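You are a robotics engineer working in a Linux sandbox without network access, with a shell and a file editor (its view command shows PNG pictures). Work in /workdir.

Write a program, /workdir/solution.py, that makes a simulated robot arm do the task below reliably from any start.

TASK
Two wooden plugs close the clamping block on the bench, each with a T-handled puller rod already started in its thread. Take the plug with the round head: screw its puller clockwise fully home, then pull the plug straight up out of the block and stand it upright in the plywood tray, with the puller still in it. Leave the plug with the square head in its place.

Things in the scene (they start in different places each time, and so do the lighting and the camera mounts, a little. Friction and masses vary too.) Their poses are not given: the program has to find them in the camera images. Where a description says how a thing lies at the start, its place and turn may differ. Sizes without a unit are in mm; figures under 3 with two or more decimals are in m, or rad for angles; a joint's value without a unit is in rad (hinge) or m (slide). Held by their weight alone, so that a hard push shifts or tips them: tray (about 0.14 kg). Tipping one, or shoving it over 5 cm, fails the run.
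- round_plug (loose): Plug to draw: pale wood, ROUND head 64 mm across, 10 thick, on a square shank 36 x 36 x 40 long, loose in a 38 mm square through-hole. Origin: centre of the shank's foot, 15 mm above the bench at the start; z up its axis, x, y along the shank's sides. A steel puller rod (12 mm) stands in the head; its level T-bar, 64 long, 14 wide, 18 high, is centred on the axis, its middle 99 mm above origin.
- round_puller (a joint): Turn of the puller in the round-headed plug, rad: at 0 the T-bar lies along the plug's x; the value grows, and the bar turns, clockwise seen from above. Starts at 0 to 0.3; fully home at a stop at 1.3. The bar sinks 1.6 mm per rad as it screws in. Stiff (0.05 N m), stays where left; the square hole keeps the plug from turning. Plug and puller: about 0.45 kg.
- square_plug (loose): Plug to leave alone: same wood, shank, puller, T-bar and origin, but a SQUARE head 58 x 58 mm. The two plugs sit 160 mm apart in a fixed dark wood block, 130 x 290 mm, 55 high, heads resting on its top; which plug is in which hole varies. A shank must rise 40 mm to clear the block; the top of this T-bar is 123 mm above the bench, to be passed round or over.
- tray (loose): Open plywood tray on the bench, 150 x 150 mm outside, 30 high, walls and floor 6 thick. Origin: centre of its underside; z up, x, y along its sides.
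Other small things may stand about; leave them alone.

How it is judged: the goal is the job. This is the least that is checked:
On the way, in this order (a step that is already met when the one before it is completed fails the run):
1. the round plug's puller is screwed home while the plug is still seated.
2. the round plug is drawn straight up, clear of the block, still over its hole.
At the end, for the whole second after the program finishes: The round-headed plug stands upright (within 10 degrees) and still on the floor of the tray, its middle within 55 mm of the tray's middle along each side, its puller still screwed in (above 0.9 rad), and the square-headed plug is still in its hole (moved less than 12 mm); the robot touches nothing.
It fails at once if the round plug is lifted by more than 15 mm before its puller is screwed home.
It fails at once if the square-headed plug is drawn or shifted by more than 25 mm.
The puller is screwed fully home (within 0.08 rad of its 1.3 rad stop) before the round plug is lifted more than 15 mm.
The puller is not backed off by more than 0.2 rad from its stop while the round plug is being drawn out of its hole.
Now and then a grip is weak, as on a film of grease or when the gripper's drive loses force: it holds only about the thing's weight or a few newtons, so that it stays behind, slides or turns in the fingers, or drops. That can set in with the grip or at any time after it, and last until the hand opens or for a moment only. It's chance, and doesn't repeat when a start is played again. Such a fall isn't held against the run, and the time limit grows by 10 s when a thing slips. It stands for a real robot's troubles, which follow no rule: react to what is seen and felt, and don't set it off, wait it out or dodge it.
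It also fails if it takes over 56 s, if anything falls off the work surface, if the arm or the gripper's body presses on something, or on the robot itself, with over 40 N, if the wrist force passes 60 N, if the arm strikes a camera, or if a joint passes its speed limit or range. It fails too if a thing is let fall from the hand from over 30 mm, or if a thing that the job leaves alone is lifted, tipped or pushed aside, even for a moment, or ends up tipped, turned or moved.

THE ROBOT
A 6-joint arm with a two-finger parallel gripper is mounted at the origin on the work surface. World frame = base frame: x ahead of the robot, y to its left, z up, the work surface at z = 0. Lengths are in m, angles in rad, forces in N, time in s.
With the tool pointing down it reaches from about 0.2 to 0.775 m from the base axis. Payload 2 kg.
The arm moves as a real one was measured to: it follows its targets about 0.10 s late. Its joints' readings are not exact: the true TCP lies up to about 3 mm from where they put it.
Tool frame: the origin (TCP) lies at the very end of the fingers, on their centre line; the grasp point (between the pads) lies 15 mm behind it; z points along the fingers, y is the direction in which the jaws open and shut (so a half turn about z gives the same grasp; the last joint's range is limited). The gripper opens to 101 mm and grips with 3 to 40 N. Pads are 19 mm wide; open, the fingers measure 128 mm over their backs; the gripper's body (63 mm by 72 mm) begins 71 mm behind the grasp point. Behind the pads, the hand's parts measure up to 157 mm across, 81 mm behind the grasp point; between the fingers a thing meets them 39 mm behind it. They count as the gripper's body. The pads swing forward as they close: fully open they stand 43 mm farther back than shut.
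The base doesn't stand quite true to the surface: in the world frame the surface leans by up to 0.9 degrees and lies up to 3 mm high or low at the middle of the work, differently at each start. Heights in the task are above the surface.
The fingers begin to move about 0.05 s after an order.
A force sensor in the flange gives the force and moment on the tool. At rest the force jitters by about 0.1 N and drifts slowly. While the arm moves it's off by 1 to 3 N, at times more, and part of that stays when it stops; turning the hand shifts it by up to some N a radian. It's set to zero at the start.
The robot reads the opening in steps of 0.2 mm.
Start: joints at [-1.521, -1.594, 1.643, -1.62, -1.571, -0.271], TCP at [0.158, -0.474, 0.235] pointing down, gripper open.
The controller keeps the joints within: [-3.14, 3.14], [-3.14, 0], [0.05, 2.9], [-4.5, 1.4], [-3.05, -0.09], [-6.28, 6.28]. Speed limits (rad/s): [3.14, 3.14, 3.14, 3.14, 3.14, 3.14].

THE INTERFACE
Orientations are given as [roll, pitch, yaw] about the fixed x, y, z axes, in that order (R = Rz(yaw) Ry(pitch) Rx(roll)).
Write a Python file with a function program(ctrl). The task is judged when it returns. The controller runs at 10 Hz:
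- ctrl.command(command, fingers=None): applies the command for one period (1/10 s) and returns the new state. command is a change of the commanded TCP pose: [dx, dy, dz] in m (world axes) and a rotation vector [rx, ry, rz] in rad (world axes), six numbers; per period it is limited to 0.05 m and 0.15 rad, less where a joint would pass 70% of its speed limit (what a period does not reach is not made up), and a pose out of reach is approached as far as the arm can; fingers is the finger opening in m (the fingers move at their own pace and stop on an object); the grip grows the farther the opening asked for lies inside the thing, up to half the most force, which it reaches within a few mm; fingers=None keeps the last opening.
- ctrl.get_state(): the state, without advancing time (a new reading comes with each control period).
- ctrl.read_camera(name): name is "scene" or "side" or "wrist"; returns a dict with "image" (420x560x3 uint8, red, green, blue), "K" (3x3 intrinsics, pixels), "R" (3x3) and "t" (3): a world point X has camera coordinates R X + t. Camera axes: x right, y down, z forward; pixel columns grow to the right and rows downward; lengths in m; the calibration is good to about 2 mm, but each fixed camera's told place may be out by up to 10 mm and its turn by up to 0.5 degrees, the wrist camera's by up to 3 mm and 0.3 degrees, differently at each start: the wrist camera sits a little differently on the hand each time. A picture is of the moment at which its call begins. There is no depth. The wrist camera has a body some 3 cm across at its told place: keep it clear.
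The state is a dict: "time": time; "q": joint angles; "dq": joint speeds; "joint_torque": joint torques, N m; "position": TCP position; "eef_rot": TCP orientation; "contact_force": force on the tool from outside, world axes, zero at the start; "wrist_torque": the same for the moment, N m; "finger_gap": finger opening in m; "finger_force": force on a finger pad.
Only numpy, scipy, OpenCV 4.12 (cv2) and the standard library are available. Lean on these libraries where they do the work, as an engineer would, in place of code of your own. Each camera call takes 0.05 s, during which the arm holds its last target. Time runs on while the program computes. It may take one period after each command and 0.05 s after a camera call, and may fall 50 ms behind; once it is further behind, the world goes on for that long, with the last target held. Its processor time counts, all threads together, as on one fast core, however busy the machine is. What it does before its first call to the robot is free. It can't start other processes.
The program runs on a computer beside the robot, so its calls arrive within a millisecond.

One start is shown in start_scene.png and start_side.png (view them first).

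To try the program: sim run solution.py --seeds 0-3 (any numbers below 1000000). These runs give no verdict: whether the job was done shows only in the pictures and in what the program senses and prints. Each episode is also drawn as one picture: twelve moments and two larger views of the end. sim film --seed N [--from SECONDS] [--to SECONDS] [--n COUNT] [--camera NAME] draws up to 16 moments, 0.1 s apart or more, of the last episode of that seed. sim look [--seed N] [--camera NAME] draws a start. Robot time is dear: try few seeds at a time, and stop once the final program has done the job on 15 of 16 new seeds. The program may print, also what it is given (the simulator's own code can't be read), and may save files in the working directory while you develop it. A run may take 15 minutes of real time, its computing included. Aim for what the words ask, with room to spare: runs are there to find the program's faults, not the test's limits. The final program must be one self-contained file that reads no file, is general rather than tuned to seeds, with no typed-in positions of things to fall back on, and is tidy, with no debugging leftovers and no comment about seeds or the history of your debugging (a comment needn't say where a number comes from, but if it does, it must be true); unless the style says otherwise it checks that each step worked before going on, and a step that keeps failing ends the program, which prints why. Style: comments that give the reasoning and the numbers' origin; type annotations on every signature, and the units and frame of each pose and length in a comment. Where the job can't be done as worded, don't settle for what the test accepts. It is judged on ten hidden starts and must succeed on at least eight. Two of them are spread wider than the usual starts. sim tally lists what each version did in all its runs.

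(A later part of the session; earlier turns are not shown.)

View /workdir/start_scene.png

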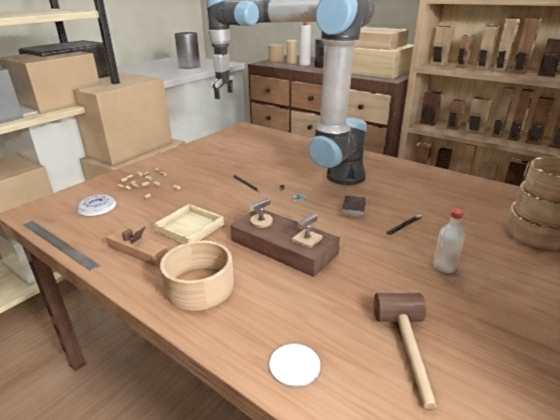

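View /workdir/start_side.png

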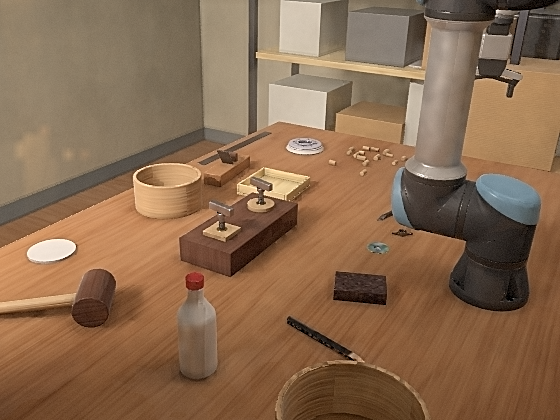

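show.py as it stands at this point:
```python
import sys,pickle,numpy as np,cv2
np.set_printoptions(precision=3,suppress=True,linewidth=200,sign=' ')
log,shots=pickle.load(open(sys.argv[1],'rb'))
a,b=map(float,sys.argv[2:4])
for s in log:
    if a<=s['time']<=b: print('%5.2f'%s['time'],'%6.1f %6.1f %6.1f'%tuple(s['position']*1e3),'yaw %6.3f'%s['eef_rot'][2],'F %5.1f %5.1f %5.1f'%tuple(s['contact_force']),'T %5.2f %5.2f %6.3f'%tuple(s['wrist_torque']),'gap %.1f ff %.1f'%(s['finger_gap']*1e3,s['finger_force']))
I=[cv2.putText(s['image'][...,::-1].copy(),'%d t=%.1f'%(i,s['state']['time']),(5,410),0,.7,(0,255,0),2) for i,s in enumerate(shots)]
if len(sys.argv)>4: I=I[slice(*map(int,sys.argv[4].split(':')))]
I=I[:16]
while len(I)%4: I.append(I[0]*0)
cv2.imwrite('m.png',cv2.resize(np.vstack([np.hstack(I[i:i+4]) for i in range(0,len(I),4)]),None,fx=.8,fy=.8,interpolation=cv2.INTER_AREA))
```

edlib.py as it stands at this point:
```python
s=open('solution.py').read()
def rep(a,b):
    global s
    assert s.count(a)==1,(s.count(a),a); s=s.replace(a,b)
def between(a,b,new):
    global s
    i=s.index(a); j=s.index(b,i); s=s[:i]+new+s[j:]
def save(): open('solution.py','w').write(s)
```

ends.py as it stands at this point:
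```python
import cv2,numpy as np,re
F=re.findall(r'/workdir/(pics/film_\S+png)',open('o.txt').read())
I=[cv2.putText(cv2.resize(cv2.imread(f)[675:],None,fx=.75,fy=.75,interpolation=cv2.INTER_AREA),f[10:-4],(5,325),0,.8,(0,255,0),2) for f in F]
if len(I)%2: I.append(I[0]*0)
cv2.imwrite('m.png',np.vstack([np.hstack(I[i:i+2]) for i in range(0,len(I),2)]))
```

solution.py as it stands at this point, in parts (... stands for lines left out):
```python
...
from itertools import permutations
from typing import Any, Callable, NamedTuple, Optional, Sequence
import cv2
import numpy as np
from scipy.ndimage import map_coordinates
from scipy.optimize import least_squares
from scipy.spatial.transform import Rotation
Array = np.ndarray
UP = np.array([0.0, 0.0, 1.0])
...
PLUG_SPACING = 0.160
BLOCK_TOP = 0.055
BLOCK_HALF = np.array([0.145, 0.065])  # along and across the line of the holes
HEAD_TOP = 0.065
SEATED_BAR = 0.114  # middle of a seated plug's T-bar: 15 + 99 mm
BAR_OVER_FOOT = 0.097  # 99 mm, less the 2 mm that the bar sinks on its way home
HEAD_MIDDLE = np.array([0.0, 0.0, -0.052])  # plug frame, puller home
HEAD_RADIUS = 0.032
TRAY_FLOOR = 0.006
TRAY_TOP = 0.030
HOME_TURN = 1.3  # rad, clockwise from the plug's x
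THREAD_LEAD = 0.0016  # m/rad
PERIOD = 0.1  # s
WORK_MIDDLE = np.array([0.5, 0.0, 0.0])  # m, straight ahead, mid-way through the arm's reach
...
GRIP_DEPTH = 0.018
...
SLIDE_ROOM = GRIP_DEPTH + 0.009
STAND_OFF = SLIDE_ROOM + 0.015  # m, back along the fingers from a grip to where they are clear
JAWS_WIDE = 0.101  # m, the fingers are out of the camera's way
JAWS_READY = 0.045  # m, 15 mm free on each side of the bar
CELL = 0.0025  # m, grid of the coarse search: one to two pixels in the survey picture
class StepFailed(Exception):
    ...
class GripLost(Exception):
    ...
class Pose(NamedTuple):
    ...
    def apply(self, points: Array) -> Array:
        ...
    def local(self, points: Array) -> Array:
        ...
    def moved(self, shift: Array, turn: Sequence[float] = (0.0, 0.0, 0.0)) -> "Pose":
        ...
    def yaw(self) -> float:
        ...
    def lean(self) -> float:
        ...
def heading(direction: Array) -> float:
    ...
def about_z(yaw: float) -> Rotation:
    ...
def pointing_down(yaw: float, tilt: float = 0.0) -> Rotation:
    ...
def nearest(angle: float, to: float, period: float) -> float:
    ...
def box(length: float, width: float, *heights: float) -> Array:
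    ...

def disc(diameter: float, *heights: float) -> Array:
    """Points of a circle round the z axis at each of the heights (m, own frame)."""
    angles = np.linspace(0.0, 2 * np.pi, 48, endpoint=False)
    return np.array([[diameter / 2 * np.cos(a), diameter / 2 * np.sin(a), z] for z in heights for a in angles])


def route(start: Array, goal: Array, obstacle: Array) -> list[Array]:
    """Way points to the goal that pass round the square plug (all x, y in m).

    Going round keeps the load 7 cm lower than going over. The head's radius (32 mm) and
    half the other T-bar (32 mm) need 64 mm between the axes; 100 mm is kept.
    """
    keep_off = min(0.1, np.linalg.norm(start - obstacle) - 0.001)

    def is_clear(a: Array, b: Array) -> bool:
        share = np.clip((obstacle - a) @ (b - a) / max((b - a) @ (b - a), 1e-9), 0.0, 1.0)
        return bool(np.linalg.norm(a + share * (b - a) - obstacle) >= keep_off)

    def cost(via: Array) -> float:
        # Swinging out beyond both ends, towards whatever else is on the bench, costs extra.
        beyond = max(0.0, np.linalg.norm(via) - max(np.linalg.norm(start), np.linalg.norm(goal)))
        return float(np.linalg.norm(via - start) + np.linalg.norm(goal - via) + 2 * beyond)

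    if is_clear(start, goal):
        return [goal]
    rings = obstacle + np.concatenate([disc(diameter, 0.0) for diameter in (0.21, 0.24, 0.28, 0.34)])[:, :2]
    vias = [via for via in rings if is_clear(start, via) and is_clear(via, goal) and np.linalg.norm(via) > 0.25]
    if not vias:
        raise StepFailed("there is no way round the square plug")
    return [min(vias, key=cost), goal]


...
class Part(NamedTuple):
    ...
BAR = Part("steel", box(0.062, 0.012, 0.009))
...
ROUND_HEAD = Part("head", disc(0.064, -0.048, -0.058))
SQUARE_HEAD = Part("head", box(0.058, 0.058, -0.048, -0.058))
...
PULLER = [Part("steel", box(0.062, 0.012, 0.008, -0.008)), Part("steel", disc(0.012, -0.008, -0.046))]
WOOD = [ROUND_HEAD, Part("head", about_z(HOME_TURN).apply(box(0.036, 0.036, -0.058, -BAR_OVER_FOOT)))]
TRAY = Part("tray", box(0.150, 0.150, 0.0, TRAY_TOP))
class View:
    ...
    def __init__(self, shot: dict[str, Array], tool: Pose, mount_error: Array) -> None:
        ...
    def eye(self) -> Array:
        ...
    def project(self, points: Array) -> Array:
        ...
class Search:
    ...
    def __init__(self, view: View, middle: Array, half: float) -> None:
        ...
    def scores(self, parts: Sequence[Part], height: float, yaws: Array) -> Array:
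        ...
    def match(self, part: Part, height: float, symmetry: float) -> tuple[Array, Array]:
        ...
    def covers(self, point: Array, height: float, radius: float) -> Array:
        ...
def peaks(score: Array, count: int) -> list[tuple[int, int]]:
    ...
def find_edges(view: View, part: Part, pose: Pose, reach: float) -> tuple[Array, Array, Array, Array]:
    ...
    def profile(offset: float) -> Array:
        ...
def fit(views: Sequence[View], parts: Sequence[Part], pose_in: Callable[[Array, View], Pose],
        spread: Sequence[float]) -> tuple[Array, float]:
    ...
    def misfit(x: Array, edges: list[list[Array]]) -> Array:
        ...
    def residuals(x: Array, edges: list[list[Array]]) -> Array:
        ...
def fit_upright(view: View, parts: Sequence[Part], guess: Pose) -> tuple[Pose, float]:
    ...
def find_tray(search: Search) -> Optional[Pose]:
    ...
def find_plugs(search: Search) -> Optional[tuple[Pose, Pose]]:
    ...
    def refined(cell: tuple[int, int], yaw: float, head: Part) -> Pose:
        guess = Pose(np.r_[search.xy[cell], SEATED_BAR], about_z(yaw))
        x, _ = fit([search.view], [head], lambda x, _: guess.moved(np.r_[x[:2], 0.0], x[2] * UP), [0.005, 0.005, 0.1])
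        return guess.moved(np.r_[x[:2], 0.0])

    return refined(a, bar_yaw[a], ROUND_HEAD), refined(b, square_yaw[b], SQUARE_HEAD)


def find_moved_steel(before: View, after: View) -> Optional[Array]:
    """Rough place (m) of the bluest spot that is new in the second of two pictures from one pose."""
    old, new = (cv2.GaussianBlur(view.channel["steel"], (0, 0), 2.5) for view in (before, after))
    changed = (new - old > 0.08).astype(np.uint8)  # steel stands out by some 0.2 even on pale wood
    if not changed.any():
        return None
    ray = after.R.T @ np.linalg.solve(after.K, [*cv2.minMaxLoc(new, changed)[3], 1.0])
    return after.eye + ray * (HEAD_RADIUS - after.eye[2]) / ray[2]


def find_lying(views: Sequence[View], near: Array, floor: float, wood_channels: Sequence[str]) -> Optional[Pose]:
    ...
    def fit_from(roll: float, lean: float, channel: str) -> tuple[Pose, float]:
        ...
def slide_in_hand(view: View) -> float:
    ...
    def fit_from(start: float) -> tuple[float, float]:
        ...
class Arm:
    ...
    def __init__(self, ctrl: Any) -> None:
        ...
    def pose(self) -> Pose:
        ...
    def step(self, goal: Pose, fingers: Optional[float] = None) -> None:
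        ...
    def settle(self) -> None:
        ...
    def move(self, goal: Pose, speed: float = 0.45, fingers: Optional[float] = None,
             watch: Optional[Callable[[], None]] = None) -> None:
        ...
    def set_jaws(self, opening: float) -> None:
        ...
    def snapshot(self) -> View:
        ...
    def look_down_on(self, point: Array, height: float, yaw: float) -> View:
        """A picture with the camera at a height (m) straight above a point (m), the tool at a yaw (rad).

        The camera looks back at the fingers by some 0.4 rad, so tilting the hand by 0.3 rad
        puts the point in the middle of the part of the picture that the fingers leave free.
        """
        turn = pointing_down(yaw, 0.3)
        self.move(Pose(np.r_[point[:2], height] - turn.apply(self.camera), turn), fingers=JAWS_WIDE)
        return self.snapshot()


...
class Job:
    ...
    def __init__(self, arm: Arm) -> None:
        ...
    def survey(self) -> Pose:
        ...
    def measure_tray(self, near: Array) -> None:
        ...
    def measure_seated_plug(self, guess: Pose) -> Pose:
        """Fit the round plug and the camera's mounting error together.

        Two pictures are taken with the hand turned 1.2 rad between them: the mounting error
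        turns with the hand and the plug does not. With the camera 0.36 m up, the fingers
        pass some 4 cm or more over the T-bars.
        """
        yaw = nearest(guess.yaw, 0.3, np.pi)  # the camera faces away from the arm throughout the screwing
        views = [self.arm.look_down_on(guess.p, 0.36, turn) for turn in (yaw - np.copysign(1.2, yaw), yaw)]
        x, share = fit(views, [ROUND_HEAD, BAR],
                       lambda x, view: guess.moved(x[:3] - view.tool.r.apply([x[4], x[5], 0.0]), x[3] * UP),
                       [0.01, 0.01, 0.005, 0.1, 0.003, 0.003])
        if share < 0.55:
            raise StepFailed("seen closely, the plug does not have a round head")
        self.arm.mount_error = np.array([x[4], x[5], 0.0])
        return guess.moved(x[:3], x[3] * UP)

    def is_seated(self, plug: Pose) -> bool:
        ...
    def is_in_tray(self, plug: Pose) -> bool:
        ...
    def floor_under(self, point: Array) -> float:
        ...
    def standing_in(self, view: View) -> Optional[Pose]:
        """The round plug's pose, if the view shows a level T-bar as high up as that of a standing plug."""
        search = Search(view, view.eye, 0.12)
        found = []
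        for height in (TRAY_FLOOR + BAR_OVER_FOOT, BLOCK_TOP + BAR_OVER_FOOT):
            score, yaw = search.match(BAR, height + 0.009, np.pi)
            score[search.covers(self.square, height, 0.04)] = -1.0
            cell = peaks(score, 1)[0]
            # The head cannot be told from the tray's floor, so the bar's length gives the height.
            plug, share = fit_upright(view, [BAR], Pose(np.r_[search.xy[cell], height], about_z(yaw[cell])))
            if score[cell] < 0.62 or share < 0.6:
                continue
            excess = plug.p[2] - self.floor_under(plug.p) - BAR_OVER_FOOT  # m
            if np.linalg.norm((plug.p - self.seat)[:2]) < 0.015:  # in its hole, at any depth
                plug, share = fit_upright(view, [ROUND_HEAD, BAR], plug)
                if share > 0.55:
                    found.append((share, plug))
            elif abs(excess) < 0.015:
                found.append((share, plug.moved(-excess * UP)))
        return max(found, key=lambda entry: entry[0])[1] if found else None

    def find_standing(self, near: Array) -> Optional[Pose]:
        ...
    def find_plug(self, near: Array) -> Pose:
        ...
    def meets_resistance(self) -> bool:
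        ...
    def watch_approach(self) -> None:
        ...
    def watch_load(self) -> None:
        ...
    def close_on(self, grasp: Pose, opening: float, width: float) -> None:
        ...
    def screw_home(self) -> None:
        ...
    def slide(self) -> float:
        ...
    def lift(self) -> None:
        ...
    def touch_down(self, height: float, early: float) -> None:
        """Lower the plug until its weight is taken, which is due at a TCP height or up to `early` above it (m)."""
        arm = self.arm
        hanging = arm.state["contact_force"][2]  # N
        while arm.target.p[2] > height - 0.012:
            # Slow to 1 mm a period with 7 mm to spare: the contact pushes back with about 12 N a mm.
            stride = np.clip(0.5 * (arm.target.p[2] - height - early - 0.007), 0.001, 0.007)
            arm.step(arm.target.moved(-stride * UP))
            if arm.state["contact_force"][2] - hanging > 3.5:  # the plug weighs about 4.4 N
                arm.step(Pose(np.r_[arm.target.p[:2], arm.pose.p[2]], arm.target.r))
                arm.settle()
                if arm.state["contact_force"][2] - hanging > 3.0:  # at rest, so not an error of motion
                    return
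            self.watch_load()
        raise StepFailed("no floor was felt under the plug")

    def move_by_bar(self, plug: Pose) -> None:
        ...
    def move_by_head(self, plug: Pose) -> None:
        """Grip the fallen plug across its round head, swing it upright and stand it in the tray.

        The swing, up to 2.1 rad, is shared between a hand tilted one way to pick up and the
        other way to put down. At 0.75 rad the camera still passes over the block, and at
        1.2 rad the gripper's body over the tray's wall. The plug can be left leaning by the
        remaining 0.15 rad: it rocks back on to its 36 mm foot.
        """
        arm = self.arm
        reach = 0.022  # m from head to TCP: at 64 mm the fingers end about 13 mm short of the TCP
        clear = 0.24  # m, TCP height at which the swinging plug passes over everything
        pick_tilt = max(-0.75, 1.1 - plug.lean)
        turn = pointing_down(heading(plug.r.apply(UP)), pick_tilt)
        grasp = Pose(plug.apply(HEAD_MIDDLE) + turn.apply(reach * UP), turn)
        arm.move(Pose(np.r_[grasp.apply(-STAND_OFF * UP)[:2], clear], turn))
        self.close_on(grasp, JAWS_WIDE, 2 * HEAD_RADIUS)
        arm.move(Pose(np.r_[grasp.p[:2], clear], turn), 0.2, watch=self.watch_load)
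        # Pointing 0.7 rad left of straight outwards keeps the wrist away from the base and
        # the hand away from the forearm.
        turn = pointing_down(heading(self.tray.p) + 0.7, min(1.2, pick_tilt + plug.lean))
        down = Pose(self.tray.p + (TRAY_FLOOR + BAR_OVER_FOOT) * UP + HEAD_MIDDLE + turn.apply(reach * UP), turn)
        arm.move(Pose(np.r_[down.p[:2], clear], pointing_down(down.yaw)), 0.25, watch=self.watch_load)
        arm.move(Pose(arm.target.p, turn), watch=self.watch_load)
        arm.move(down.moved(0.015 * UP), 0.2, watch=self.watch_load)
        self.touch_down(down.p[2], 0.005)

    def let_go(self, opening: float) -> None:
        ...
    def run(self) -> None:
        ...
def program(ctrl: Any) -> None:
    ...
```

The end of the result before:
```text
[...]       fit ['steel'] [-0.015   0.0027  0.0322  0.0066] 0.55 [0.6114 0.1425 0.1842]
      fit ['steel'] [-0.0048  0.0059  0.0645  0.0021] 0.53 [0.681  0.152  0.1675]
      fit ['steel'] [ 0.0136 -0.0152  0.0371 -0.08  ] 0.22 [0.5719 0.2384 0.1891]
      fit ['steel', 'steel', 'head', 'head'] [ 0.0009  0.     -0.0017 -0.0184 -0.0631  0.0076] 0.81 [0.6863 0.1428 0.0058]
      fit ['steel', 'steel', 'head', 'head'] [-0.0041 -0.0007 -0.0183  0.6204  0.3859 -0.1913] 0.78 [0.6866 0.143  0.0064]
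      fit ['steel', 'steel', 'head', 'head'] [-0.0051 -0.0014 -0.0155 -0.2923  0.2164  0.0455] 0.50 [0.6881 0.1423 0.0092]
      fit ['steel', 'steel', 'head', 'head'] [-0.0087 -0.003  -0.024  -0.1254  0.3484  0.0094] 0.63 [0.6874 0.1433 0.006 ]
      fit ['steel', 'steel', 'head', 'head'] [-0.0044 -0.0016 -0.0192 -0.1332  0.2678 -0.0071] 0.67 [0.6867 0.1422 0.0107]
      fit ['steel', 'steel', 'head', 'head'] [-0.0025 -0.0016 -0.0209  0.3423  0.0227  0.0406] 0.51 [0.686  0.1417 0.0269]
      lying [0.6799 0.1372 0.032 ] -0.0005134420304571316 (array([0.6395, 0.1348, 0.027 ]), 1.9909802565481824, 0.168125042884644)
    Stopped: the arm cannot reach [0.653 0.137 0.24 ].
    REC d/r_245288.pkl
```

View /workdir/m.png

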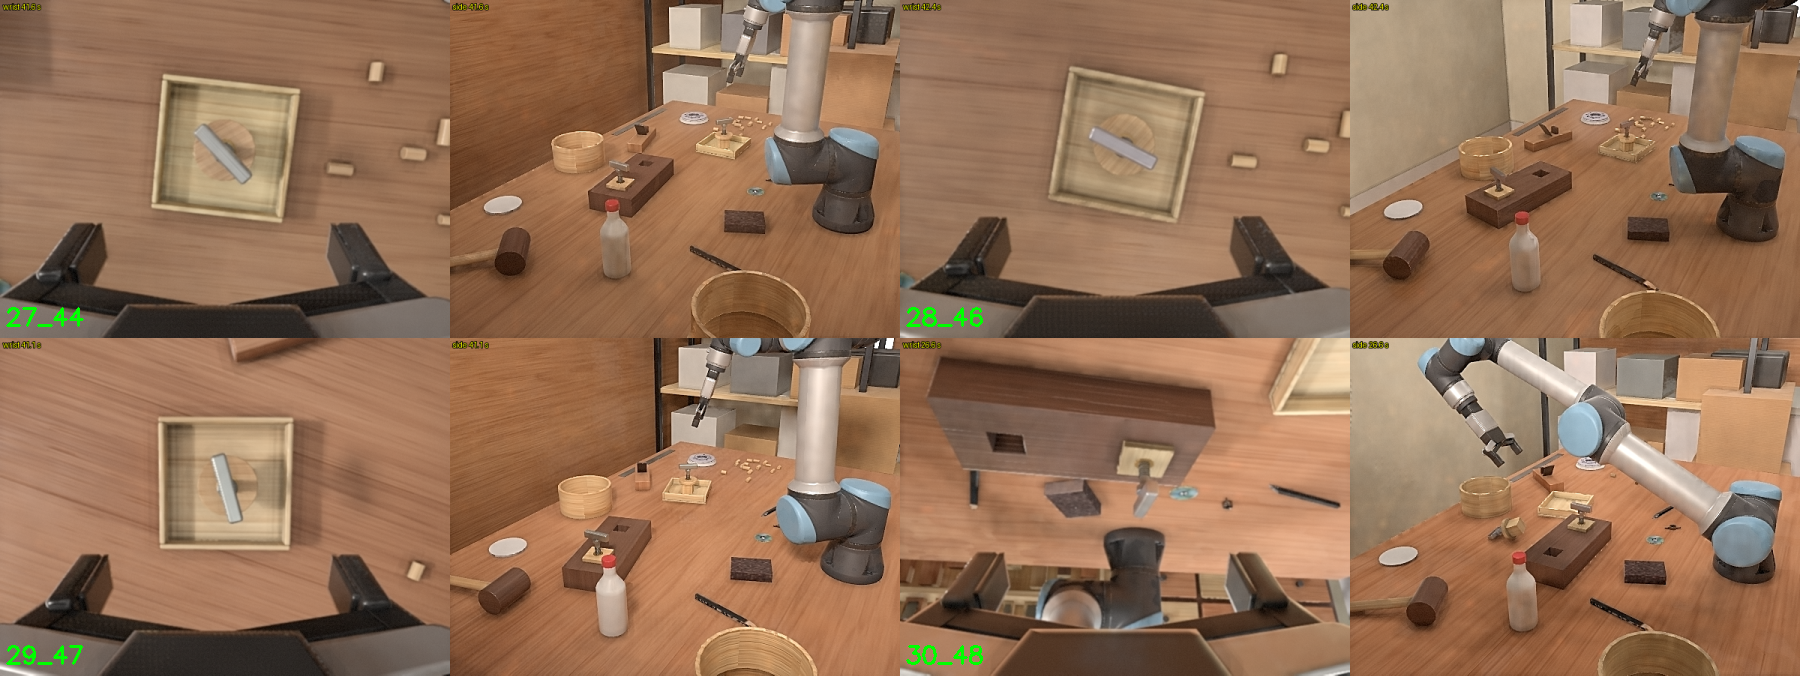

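```bash
cd /workdir; cat > t5.py <<'E'
from solution import *
import pickle,glob
np.set_printoptions(precision=3,suppress=True)
for f in sorted(glob.glob('d/r_*')):
    log,shots=pickle.load(open(f,'rb'))
    for i,s in enumerate(shots):
        v=View(s,Pose(s['state']['position'],Rotation.from_euler('xyz',s['state']['eef_rot'])),np.zeros(3))
        if i!=4 and not (i>4 and .39<v.eye[2]<.415): continue
        S=Search(v,v.eye,.12); h=.103
        sc,y=S.match(BAR,h+.009,np.pi); c=peaks(sc,1)[0]
        p,q=fit_upright(v,[BAR],Pose(np.r_[S.xy[c],h],about_z(y[c])))
        px=v.project(p.apply(np.c_[np.linspace(-.027,.027,15),np.zeros(15),np.full(15,.009)]))
        val=map_coordinates(v.channel['steel'],px.T[::-1],order=1,cval=-1)
        print(f,i,'score %.2f share %.2f'%(sc[c],q),p.p,'steel %.2f min %.2f bg %.2f'%(np.median(val),val.min(),np.median(v.channel['steel'])))
E
python3 t5.py; python3 show.py d/r_712038.pkl 0 0 4:20
```

View /workdir/m.png

```text
d/r_23290.pkl 4 score 0.78 share 0.95 [0.454 0.231 0.112] steel 0.26 min 0.24 bg 0.01
d/r_23290.pkl 9 score 0.49 share 0.52 [ 0.57  -0.217  0.016] steel 0.11 min 0.07 bg -0.01
d/r_23875.pkl 4 score 0.86 share 1.00 [0.684 0.021 0.116] steel 0.25 min 0.25 bg 0.01
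d/r_23877.pkl 4 score 0.86 share 0.97 [0.464 0.127 0.114] steel 0.25 min 0.24 bg -0.04
d/r_23877.pkl 6 score 0.85 share 0.94 [ 0.532 -0.306  0.099] steel 0.25 min 0.24 bg -0.06
d/r_23882.pkl 4 score 0.87 share 0.88 [0.559 0.223 0.119] steel 0.26 min 0.25 bg -0.00
d/r_23883.pkl 4 score 0.85 share 0.97 [0.468 0.161 0.114] steel 0.25 min 0.25 bg 0.01
d/r_23883.pkl 6 score 0.85 share 0.99 [ 0.562 -0.23   0.097] steel 0.24 min 0.24 bg -0.02
d/r_23892.pkl 4 score 0.86 share 1.00 [ 0.577 -0.086  0.115] steel 0.25 min 0.25 bg -0.01
d/r_23893.pkl 4 score 0.85 share 0.93 [0.536 0.277 0.114] steel 0.25 min 0.25 bg 0.03
d/r_23893.pkl 6 score 0.86 share 0.94 [ 0.633 -0.212  0.1  ] steel 0.24 min 0.23 bg -0.01
d/r_23898.pkl 4 score 0.86 share 0.99 [0.536 0.06  0.121] steel 0.26 min 0.26 bg -0.00
d/r_23898.pkl 6 score 0.85 share 0.94 [ 0.578 -0.361  0.108] steel 0.25 min 0.25 bg -0.04
d/r_245288.pkl 4 score 0.86 share 0.92 [0.434 0.233 0.117] steel 0.25 min 0.24 bg -0.04
d/r_245288.pkl 7 score 0.81 share 0.93 [0.439 0.071 0.12 ] steel 0.25 min 0.24 bg -0.05
d/r_245288.pkl 9 score 0.68 share 0.53 [0.683 0.153 0.168] steel 0.23 min -0.09 bg -0.07
d/r_245288.pkl 10 score 0.68 share 0.55 [0.683 0.153 0.168] steel 0.23 min -0.08 bg -0.07
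d/r_245288.pkl 11 score 0.73 share 0.43 [ 0.564 -0.037  0.105] steel 0.05 min -0.15 bg -0.07
d/r_32047.pkl 4 score 0.87 share 0.92 [0.578 0.037 0.122] steel 0.26 min 0.25 bg 0.00
d/r_32047.pkl 7 score 0.59 share 0.49 [ 0.462 -0.34   0.1  ] steel 0.14 min 0.01 bg -0.02
d/r_32047.pkl 9 score 0.53 share 0.50 [ 0.459 -0.357  0.113] steel 0.13 min -0.05 bg -0.01
d/r_32047.pkl 10 score 0.52 share 0.53 [ 0.46  -0.353  0.086] steel 0.13 min -0.02 bg -0.01
d/r_32047.pkl 11 score 0.59 share 0.56 [ 0.457 -0.343  0.101] steel 0.15 min -0.00 bg -0.01
d/r_32047.pkl 13 score 0.84 share 0.92 [ 0.468 -0.316  0.104] steel 0.24 min 0.24 bg -0.01
d/r_393124.pkl 4 score 0.86 share 0.97 [0.684 0.021 0.116] steel 0.25 min 0.25 bg 0.01
d/r_393124.pkl 7 score 0.81 share 0.89 [ 0.638 -0.201  0.114] steel -1.00 min -1.00 bg -0.02
d/r_393124.pkl 8 score 0.71 share 0.80 [ 0.641 -0.187  0.074] steel 0.20 min 0.01 bg -0.03
d/r_393124.pkl 10 score 0.69 share 0.82 [ 0.641 -0.19   0.075] steel 0.21 min 0.00 bg -0.03
d/r_393124.pkl 11 score 0.69 share 0.82 [ 0.641 -0.19   0.075] steel 0.21 min 0.01 bg -0.03
d/r_393124.pkl 14 score 0.74 share 0.84 [ 0.642 -0.184  0.074] steel 0.22 min 0.07 bg -0.02
d/r_393124.pkl 16 score 0.69 share 0.82 [ 0.641 -0.19   0.075] steel 0.20 min 0.00 bg -0.03
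d/r_393124.pkl 17 score 0.70 share 0.77 [ 0.641 -0.19   0.075] steel 0.21 min 0.01 bg -0.03
d/r_393124.pkl 20 score 0.74 share 0.86 [ 0.642 -0.184  0.075] steel 0.21 min 0.07 bg -0.02
d/r_393124.pkl 22 score 0.69 share 0.82 [ 0.641 -0.19   0.075] steel 0.20 min 0.00 bg -0.03
d/r_393124.pkl 23 score 0.70 share 0.74 [ 0.641 -0.19   0.074] steel 0.21 min 0.01 bg -0.03
d/r_408822.pkl 4 score 0.84 share 0.92 [0.577 0.082 0.121] steel 0.25 min 0.23 bg 0.01
d/r_408822.pkl 7 score 0.65 share 0.72 [ 0.443 -0.348  0.139] steel 0.19 min 0.05 bg -0.01
d/r_408822.pkl 9 score 0.58 share 0.64 [ 0.435 -0.372  0.137] steel 0.17 min -0.07 bg -0.01
d/r_408822.pkl 10 score 0.59 share 0.62 [ 0.435 -0.372  0.136] steel 0.17 min -0.06 bg -0.01
d/r_408822.pkl 11 score 0.61 share 0.71 [ 0.437 -0.352  0.12 ] steel 0.17 min 0.06 bg -0.01
d/r_408822.pkl 13 score 0.87 share 0.93 [ 0.469 -0.312  0.105] steel 0.24 min 0.23 bg -0.01
d/r_514847.pkl 4 score 0.86 share 0.95 [0.569 0.199 0.111] steel 0.25 min 0.25 bg -0.00
d/r_514847.pkl 7 score 0.81 share 0.82 [0.49  0.064 0.12 ] steel 0.25 min 0.24 bg 0.00
d/r_514847.pkl 8 score 0.85 share 0.96 [0.487 0.061 0.117] steel 0.25 min 0.25 bg -0.00
d/r_514847.pkl 10 score 0.76 share 0.78 [0.567 0.344 0.121] steel 0.26 min -0.01 bg -0.01
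d/r_514847.pkl 11 score 0.76 share 0.79 [0.567 0.344 0.117] steel 0.25 min -0.02 bg -0.01
d/r_514847.pkl 13 score 0.86 share 0.96 [ 0.458 -0.321  0.102] steel 0.25 min 0.24 bg -0.02
d/r_712038.pkl 4 score 0.88 share 0.97 [0.579 0.194 0.113] steel 0.25 min 0.25 bg -0.02
d/r_712038.pkl 7 score 0.64 share 0.61 [0.591 0.027 0.081] steel 0.22 min -0.12 bg -0.02
d/r_712038.pkl 8 score 0.57 share 0.55 [0.591 0.023 0.069] steel 0.20 min -0.12 bg -0.03
d/r_712038.pkl 10 score 0.57 share 0.89 [ 0.605 -0.108  0.11 ] steel 0.04 min 0.02 bg -0.02
d/r_712038.pkl 11 score 0.58 share 0.89 [ 0.605 -0.108  0.11 ] steel 0.04 min 0.02 bg -0.03
d/r_712038.pkl 12 score 0.61 share 0.88 [ 0.627 -0.15  -0.053] steel 0.10 min 0.06 bg -0.03
d/r_712038.pkl 13 score 0.86 share 0.91 [ 0.599 -0.228  0.094] steel 0.25 min 0.25 bg -0.03
d/r_837352.pkl 4 score 0.88 share 0.96 [0.492 0.328 0.109] steel 0.25 min 0.24 bg 0.00
d/r_837352.pkl 7 score 0.81 share 1.00 [0.484 0.294 0.148] steel 0.25 min 0.24 bg -0.04
d/r_837352.pkl 8 score 0.81 share 0.99 [0.485 0.293 0.149] steel 0.24 min 0.23 bg -0.04
d/r_837352.pkl 12 score 0.86 share 0.97 [ 0.648 -0.074  0.102] steel 0.24 min 0.24 bg -0.06
```

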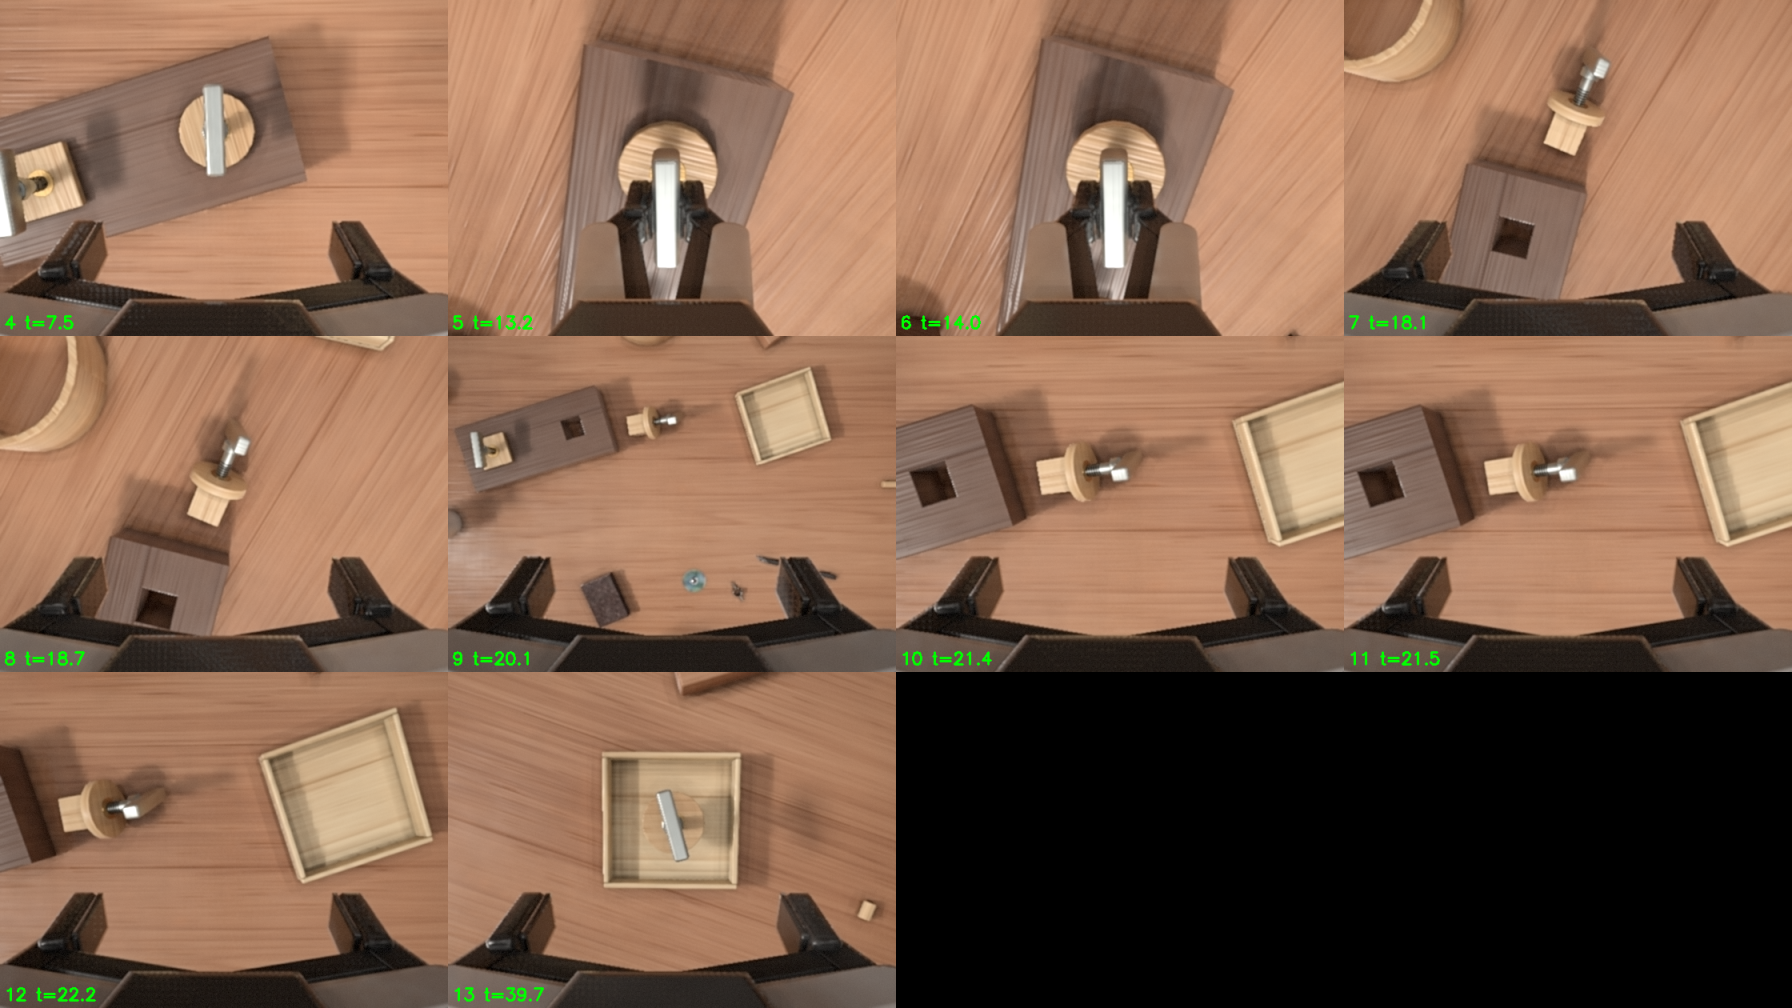

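```bash
cd /workdir; cat > ed4.py <<'E'
from edlib import *
rep('def find_moved_steel','''def is_steel_bar(view: View, plug: Pose) -> bool:
    """Whether the top of the plug's bar is steel all along: that stands 0.2 above the bench's colour, wood 0.1."""
    pixels = view.project(plug.apply(np.linspace([-0.026, 0.0, 0.009], [0.026, 0.0, 0.009], 15)))
    steel = view.channel["steel"]
    return bool(map_coordinates(steel, pixels.T[::-1], order=1, cval=-1.0).min() > np.median(steel) + 0.13)


def find_moved_steel''')
rep("if score[cell] < 0.62 or share < 0.6:","if share < 0.6 or not is_steel_bar(view, plug):")
rep('def route(','''def viewing_yaw(point: Array, wish: float) -> float:
    """The tool yaw nearest the wish (rad) at which the camera can comfortably be held over a point (m).

    The wrist then lies about 0.15 m behind the camera; it is kept 0.25 to 0.72 m from the base's axis.
    """
    radius = np.linalg.norm(point[:2])
    cosines = (radius ** 2 + 0.15 ** 2 - np.array([0.25, 0.72]) ** 2) / (2 * radius * 0.15)
    off_radial = nearest(wish - heading(point), 0.0, 2 * np.pi)
    return heading(point) + np.copysign(np.clip(abs(off_radial), *np.arccos(np.clip(cosines, -1.0, 1.0))), off_radial)


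def route(''')
rep("turn = pointing_down(yaw, 0.3)","turn = pointing_down(viewing_yaw(point, yaw), 0.3)")
rep("straight above a point (m), the tool at a yaw (rad).","straight above a point (m), the tool near a yaw (rad).")
between("        yaw = nearest(guess.yaw, 0.3","        x, share = fit(views, [ROUND_HEAD, BAR]",'''        last = viewing_yaw(guess.p, nearest(guess.yaw, 0.3, np.pi))  # ready to grip, the camera on the far side
        first = last + np.copysign(1.2, heading(guess.p) - last)
        views = [self.arm.look_down_on(guess.p, 0.36, yaw) for yaw in (first, last)]
''')
rep('raise StepFailed("no floor was felt under the plug")','raise GripLost("no floor was felt, though the plug must be down")')
rep("        grasp = Pose(plug.apply(HEAD_MIDDLE) + turn.apply(reach * UP), turn)\n",'''        head = plug.apply(HEAD_MIDDLE)
        head[2] = max(head[2], self.tray.p[2] + HEAD_RADIUS * np.sin(plug.lean))  # no lower than the bench allows
        grasp = Pose(head + turn.apply(reach * UP), turn)
''')
save()
E
python3 ed4.py; cat > inj2.py <<'E'

_S={'on':False,'done':False,'n':0}
_m=getattr(Job,_WHERE)
def _m2(s,*a):
    _S['on']=True; return _m(s,*a)
setattr(Job,_WHERE,_m2)
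def _hook(r,cmd,fingers):
    if not _S['on'] or _S['done']: return fingers
    _S['n']+=1
    if fingers: _S['done']=True; return fingers
    return _GAP if _S['n']>_N else None
E
for t in "50 lift 1 0.0142" "51 screw_home 6 0.0165" "52 lift 13 0.0142"; do set -- $t; (cat solution.py rec.py; echo "_WHERE='$2';_N=$3;_GAP=$4"; cat inj2.py) > dev.py; sim run dev.py --seeds $1; done > o.txt;  grep -v -e '1 run' -e drawn -e printed o.txt; python3 ends.py
```

View /workdir/m.png

```text
seed 50: ran (34.61 s, 0.41 s of it while the program computed)
  peaks (forces smoothed over 0.04 s; joint_speed as a share of its limit): {'wrist_N': 9.2, 'joint_speed': 0.55}
      fit ['tray'] [-0.     -0.001  -0.0024  0.0061] 1.00 [ 0.4675 -0.3135 -0.0024]
      fit ['head', 'steel'] [ 0.0003  0.0022  0.0036  0.0335  0.0014 -0.0019] 0.86 [0.6406 0.1606 0.1172]
      home: yaw-home -0.048 t=13.0
      slide 0.0042713625439572585
      slide 0.02535411918018515
    At 18.4 s no floor was felt, though the plug must be down.
      fit ['steel'] [ 0.0011 -0.0002  0.0199 -0.0219] 0.93 [0.6418 0.163  0.1229]
      fit ['head', 'steel'] [-0.0002  0.0004 -0.0035  0.0096] 0.87 [0.6416 0.1634 0.1194]
      fit ['steel'] [ 0.0011 -0.0003 -0.029  -0.0254] 0.90 [0.6418 0.163  0.123 ]
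      fit ['head', 'steel'] [-0.0002  0.0005 -0.0035  0.0138] 0.87 [0.6416 0.1634 0.1194]
      home: yaw-home -0.046 t=24.1
      slide 0.009012412539497415
      slide 0.009845118368418134
      slide 0.01026324854502073
      fit ['steel'] [ 0.0005 -0.0008 -0.0034 -0.019 ] 0.88 [ 0.4678 -0.3139  0.0996]
      fit ['steel'] [-0.001   0.0008 -0.0424 -0.0217] 0.86 [ 0.4687 -0.3147  0.1096]
    Done: the round plug stands in the tray.
    REC d/r_868166.pkl
seed 51: ran (28.9 s, 0.4 s of it while the program computed)
  peaks (forces smoothed over 0.04 s; joint_speed as a share of its limit): {'wrist_N': 9.46, 'joint_speed': 0.53}
      fit ['tray'] [ 0.0002 -0.0002  0.0018 -0.0163] 1.00 [ 0.5952 -0.2427  0.0018]
      fit ['head', 'steel'] [-0.0009  0.0024 -0.0024 -0.0651  0.0001  0.0005] 0.87 [0.4954 0.2712 0.1116]
    At 10.2 s the bar turned in the fingers.
      fit ['steel'] [0.0003 0.001  0.012  0.0087] 0.94 [0.4954 0.2714 0.115 ]
      fit ['head', 'steel'] [ 0.0004 -0.0003 -0.0022 -0.0019] 0.90 [0.4958 0.2712 0.1128]
      fit ['steel'] [ 0.0003  0.001  -0.036   0.0085] 0.94 [0.4953 0.2714 0.116 ]
      fit ['head', 'steel'] [ 0.0004 -0.0003 -0.0031 -0.0019] 0.90 [0.4958 0.2712 0.1128]
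      home: yaw-home -3.177 t=17.3
      slide 0.003874835443622108
      slide 0.004391114021069009
      slide -0.00943983241100045
      fit ['steel'] [ 0.0003  0.0009 -0.003  -0.0282] 0.96 [ 0.595  -0.2419  0.1   ]
      fit ['steel'] [ 0.0003  0.0008 -0.0511 -0.0267] 0.92 [ 0.595  -0.2421  0.1009]
    Done: the round plug stands in the tray.
    REC d/r_955956.pkl
seed 52: ran (39.68 s, 0.42 s of it while the program computed)
  peaks (forces smoothed over 0.04 s; joint_speed as a share of its limit): {'wrist_N': 10.07, 'joint_speed': 0.56}
      fit ['tray'] [ 0.0009 -0.     -0.0026 -0.0179] 1.00 [ 0.5084 -0.2275 -0.0026]
      fit ['head', 'steel'] [ 0.0033  0.0023  0.002  -0.0016  0.0036 -0.0002] 0.86 [0.4791 0.0788 0.115 ]
      home: yaw-home -3.165 t=12.4
      slide 0.0022289177462579213
      slide 0.0038105778662530787
      slide 0.008482389895943035
    At 20.4 s no floor was felt, though the plug must be down.
      fit ['steel'] [-0.0164  0.0075  0.1039  0.0402] 0.99 [ 0.5342 -0.2234  0.2069]
      fit ['steel'] [-0.0031  0.0004 -0.0028  0.0541] 0.38 [ 0.4226 -0.113   0.1492]
      fit ['steel'] [ 0.0007 -0.0009  0.016  -0.0126] 0.96 [0.4826 0.0776 0.119 ]
      fit ['head', 'steel'] [-0.0002  0.0001 -0.0016 -0.0044] 0.88 [0.4824 0.0777 0.1174]
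      fit ['steel'] [ 0.0007 -0.0009 -0.0327 -0.0129] 0.96 [0.4826 0.0776 0.1193]
      fit ['head', 'steel'] [-0.0002  0.0001 -0.0018 -0.0034] 0.88 [0.4824 0.0777 0.1175]
      home: yaw-home -0.017 t=30.1
      slide 0.008866025905269284
      slide 0.009479831177024969
      slide 0.010100594404437844
      fit ['steel'] [ 0.0003 -0.     -0.0016 -0.0033] 0.93 [ 0.509  -0.2266  0.1014]
      fit ['steel'] [ 0.0002  0.     -0.0505 -0.0034] 0.90 [ 0.509  -0.2265  0.1015]
    Done: the round plug stands in the tray.
    REC d/r_110909.pkl
```

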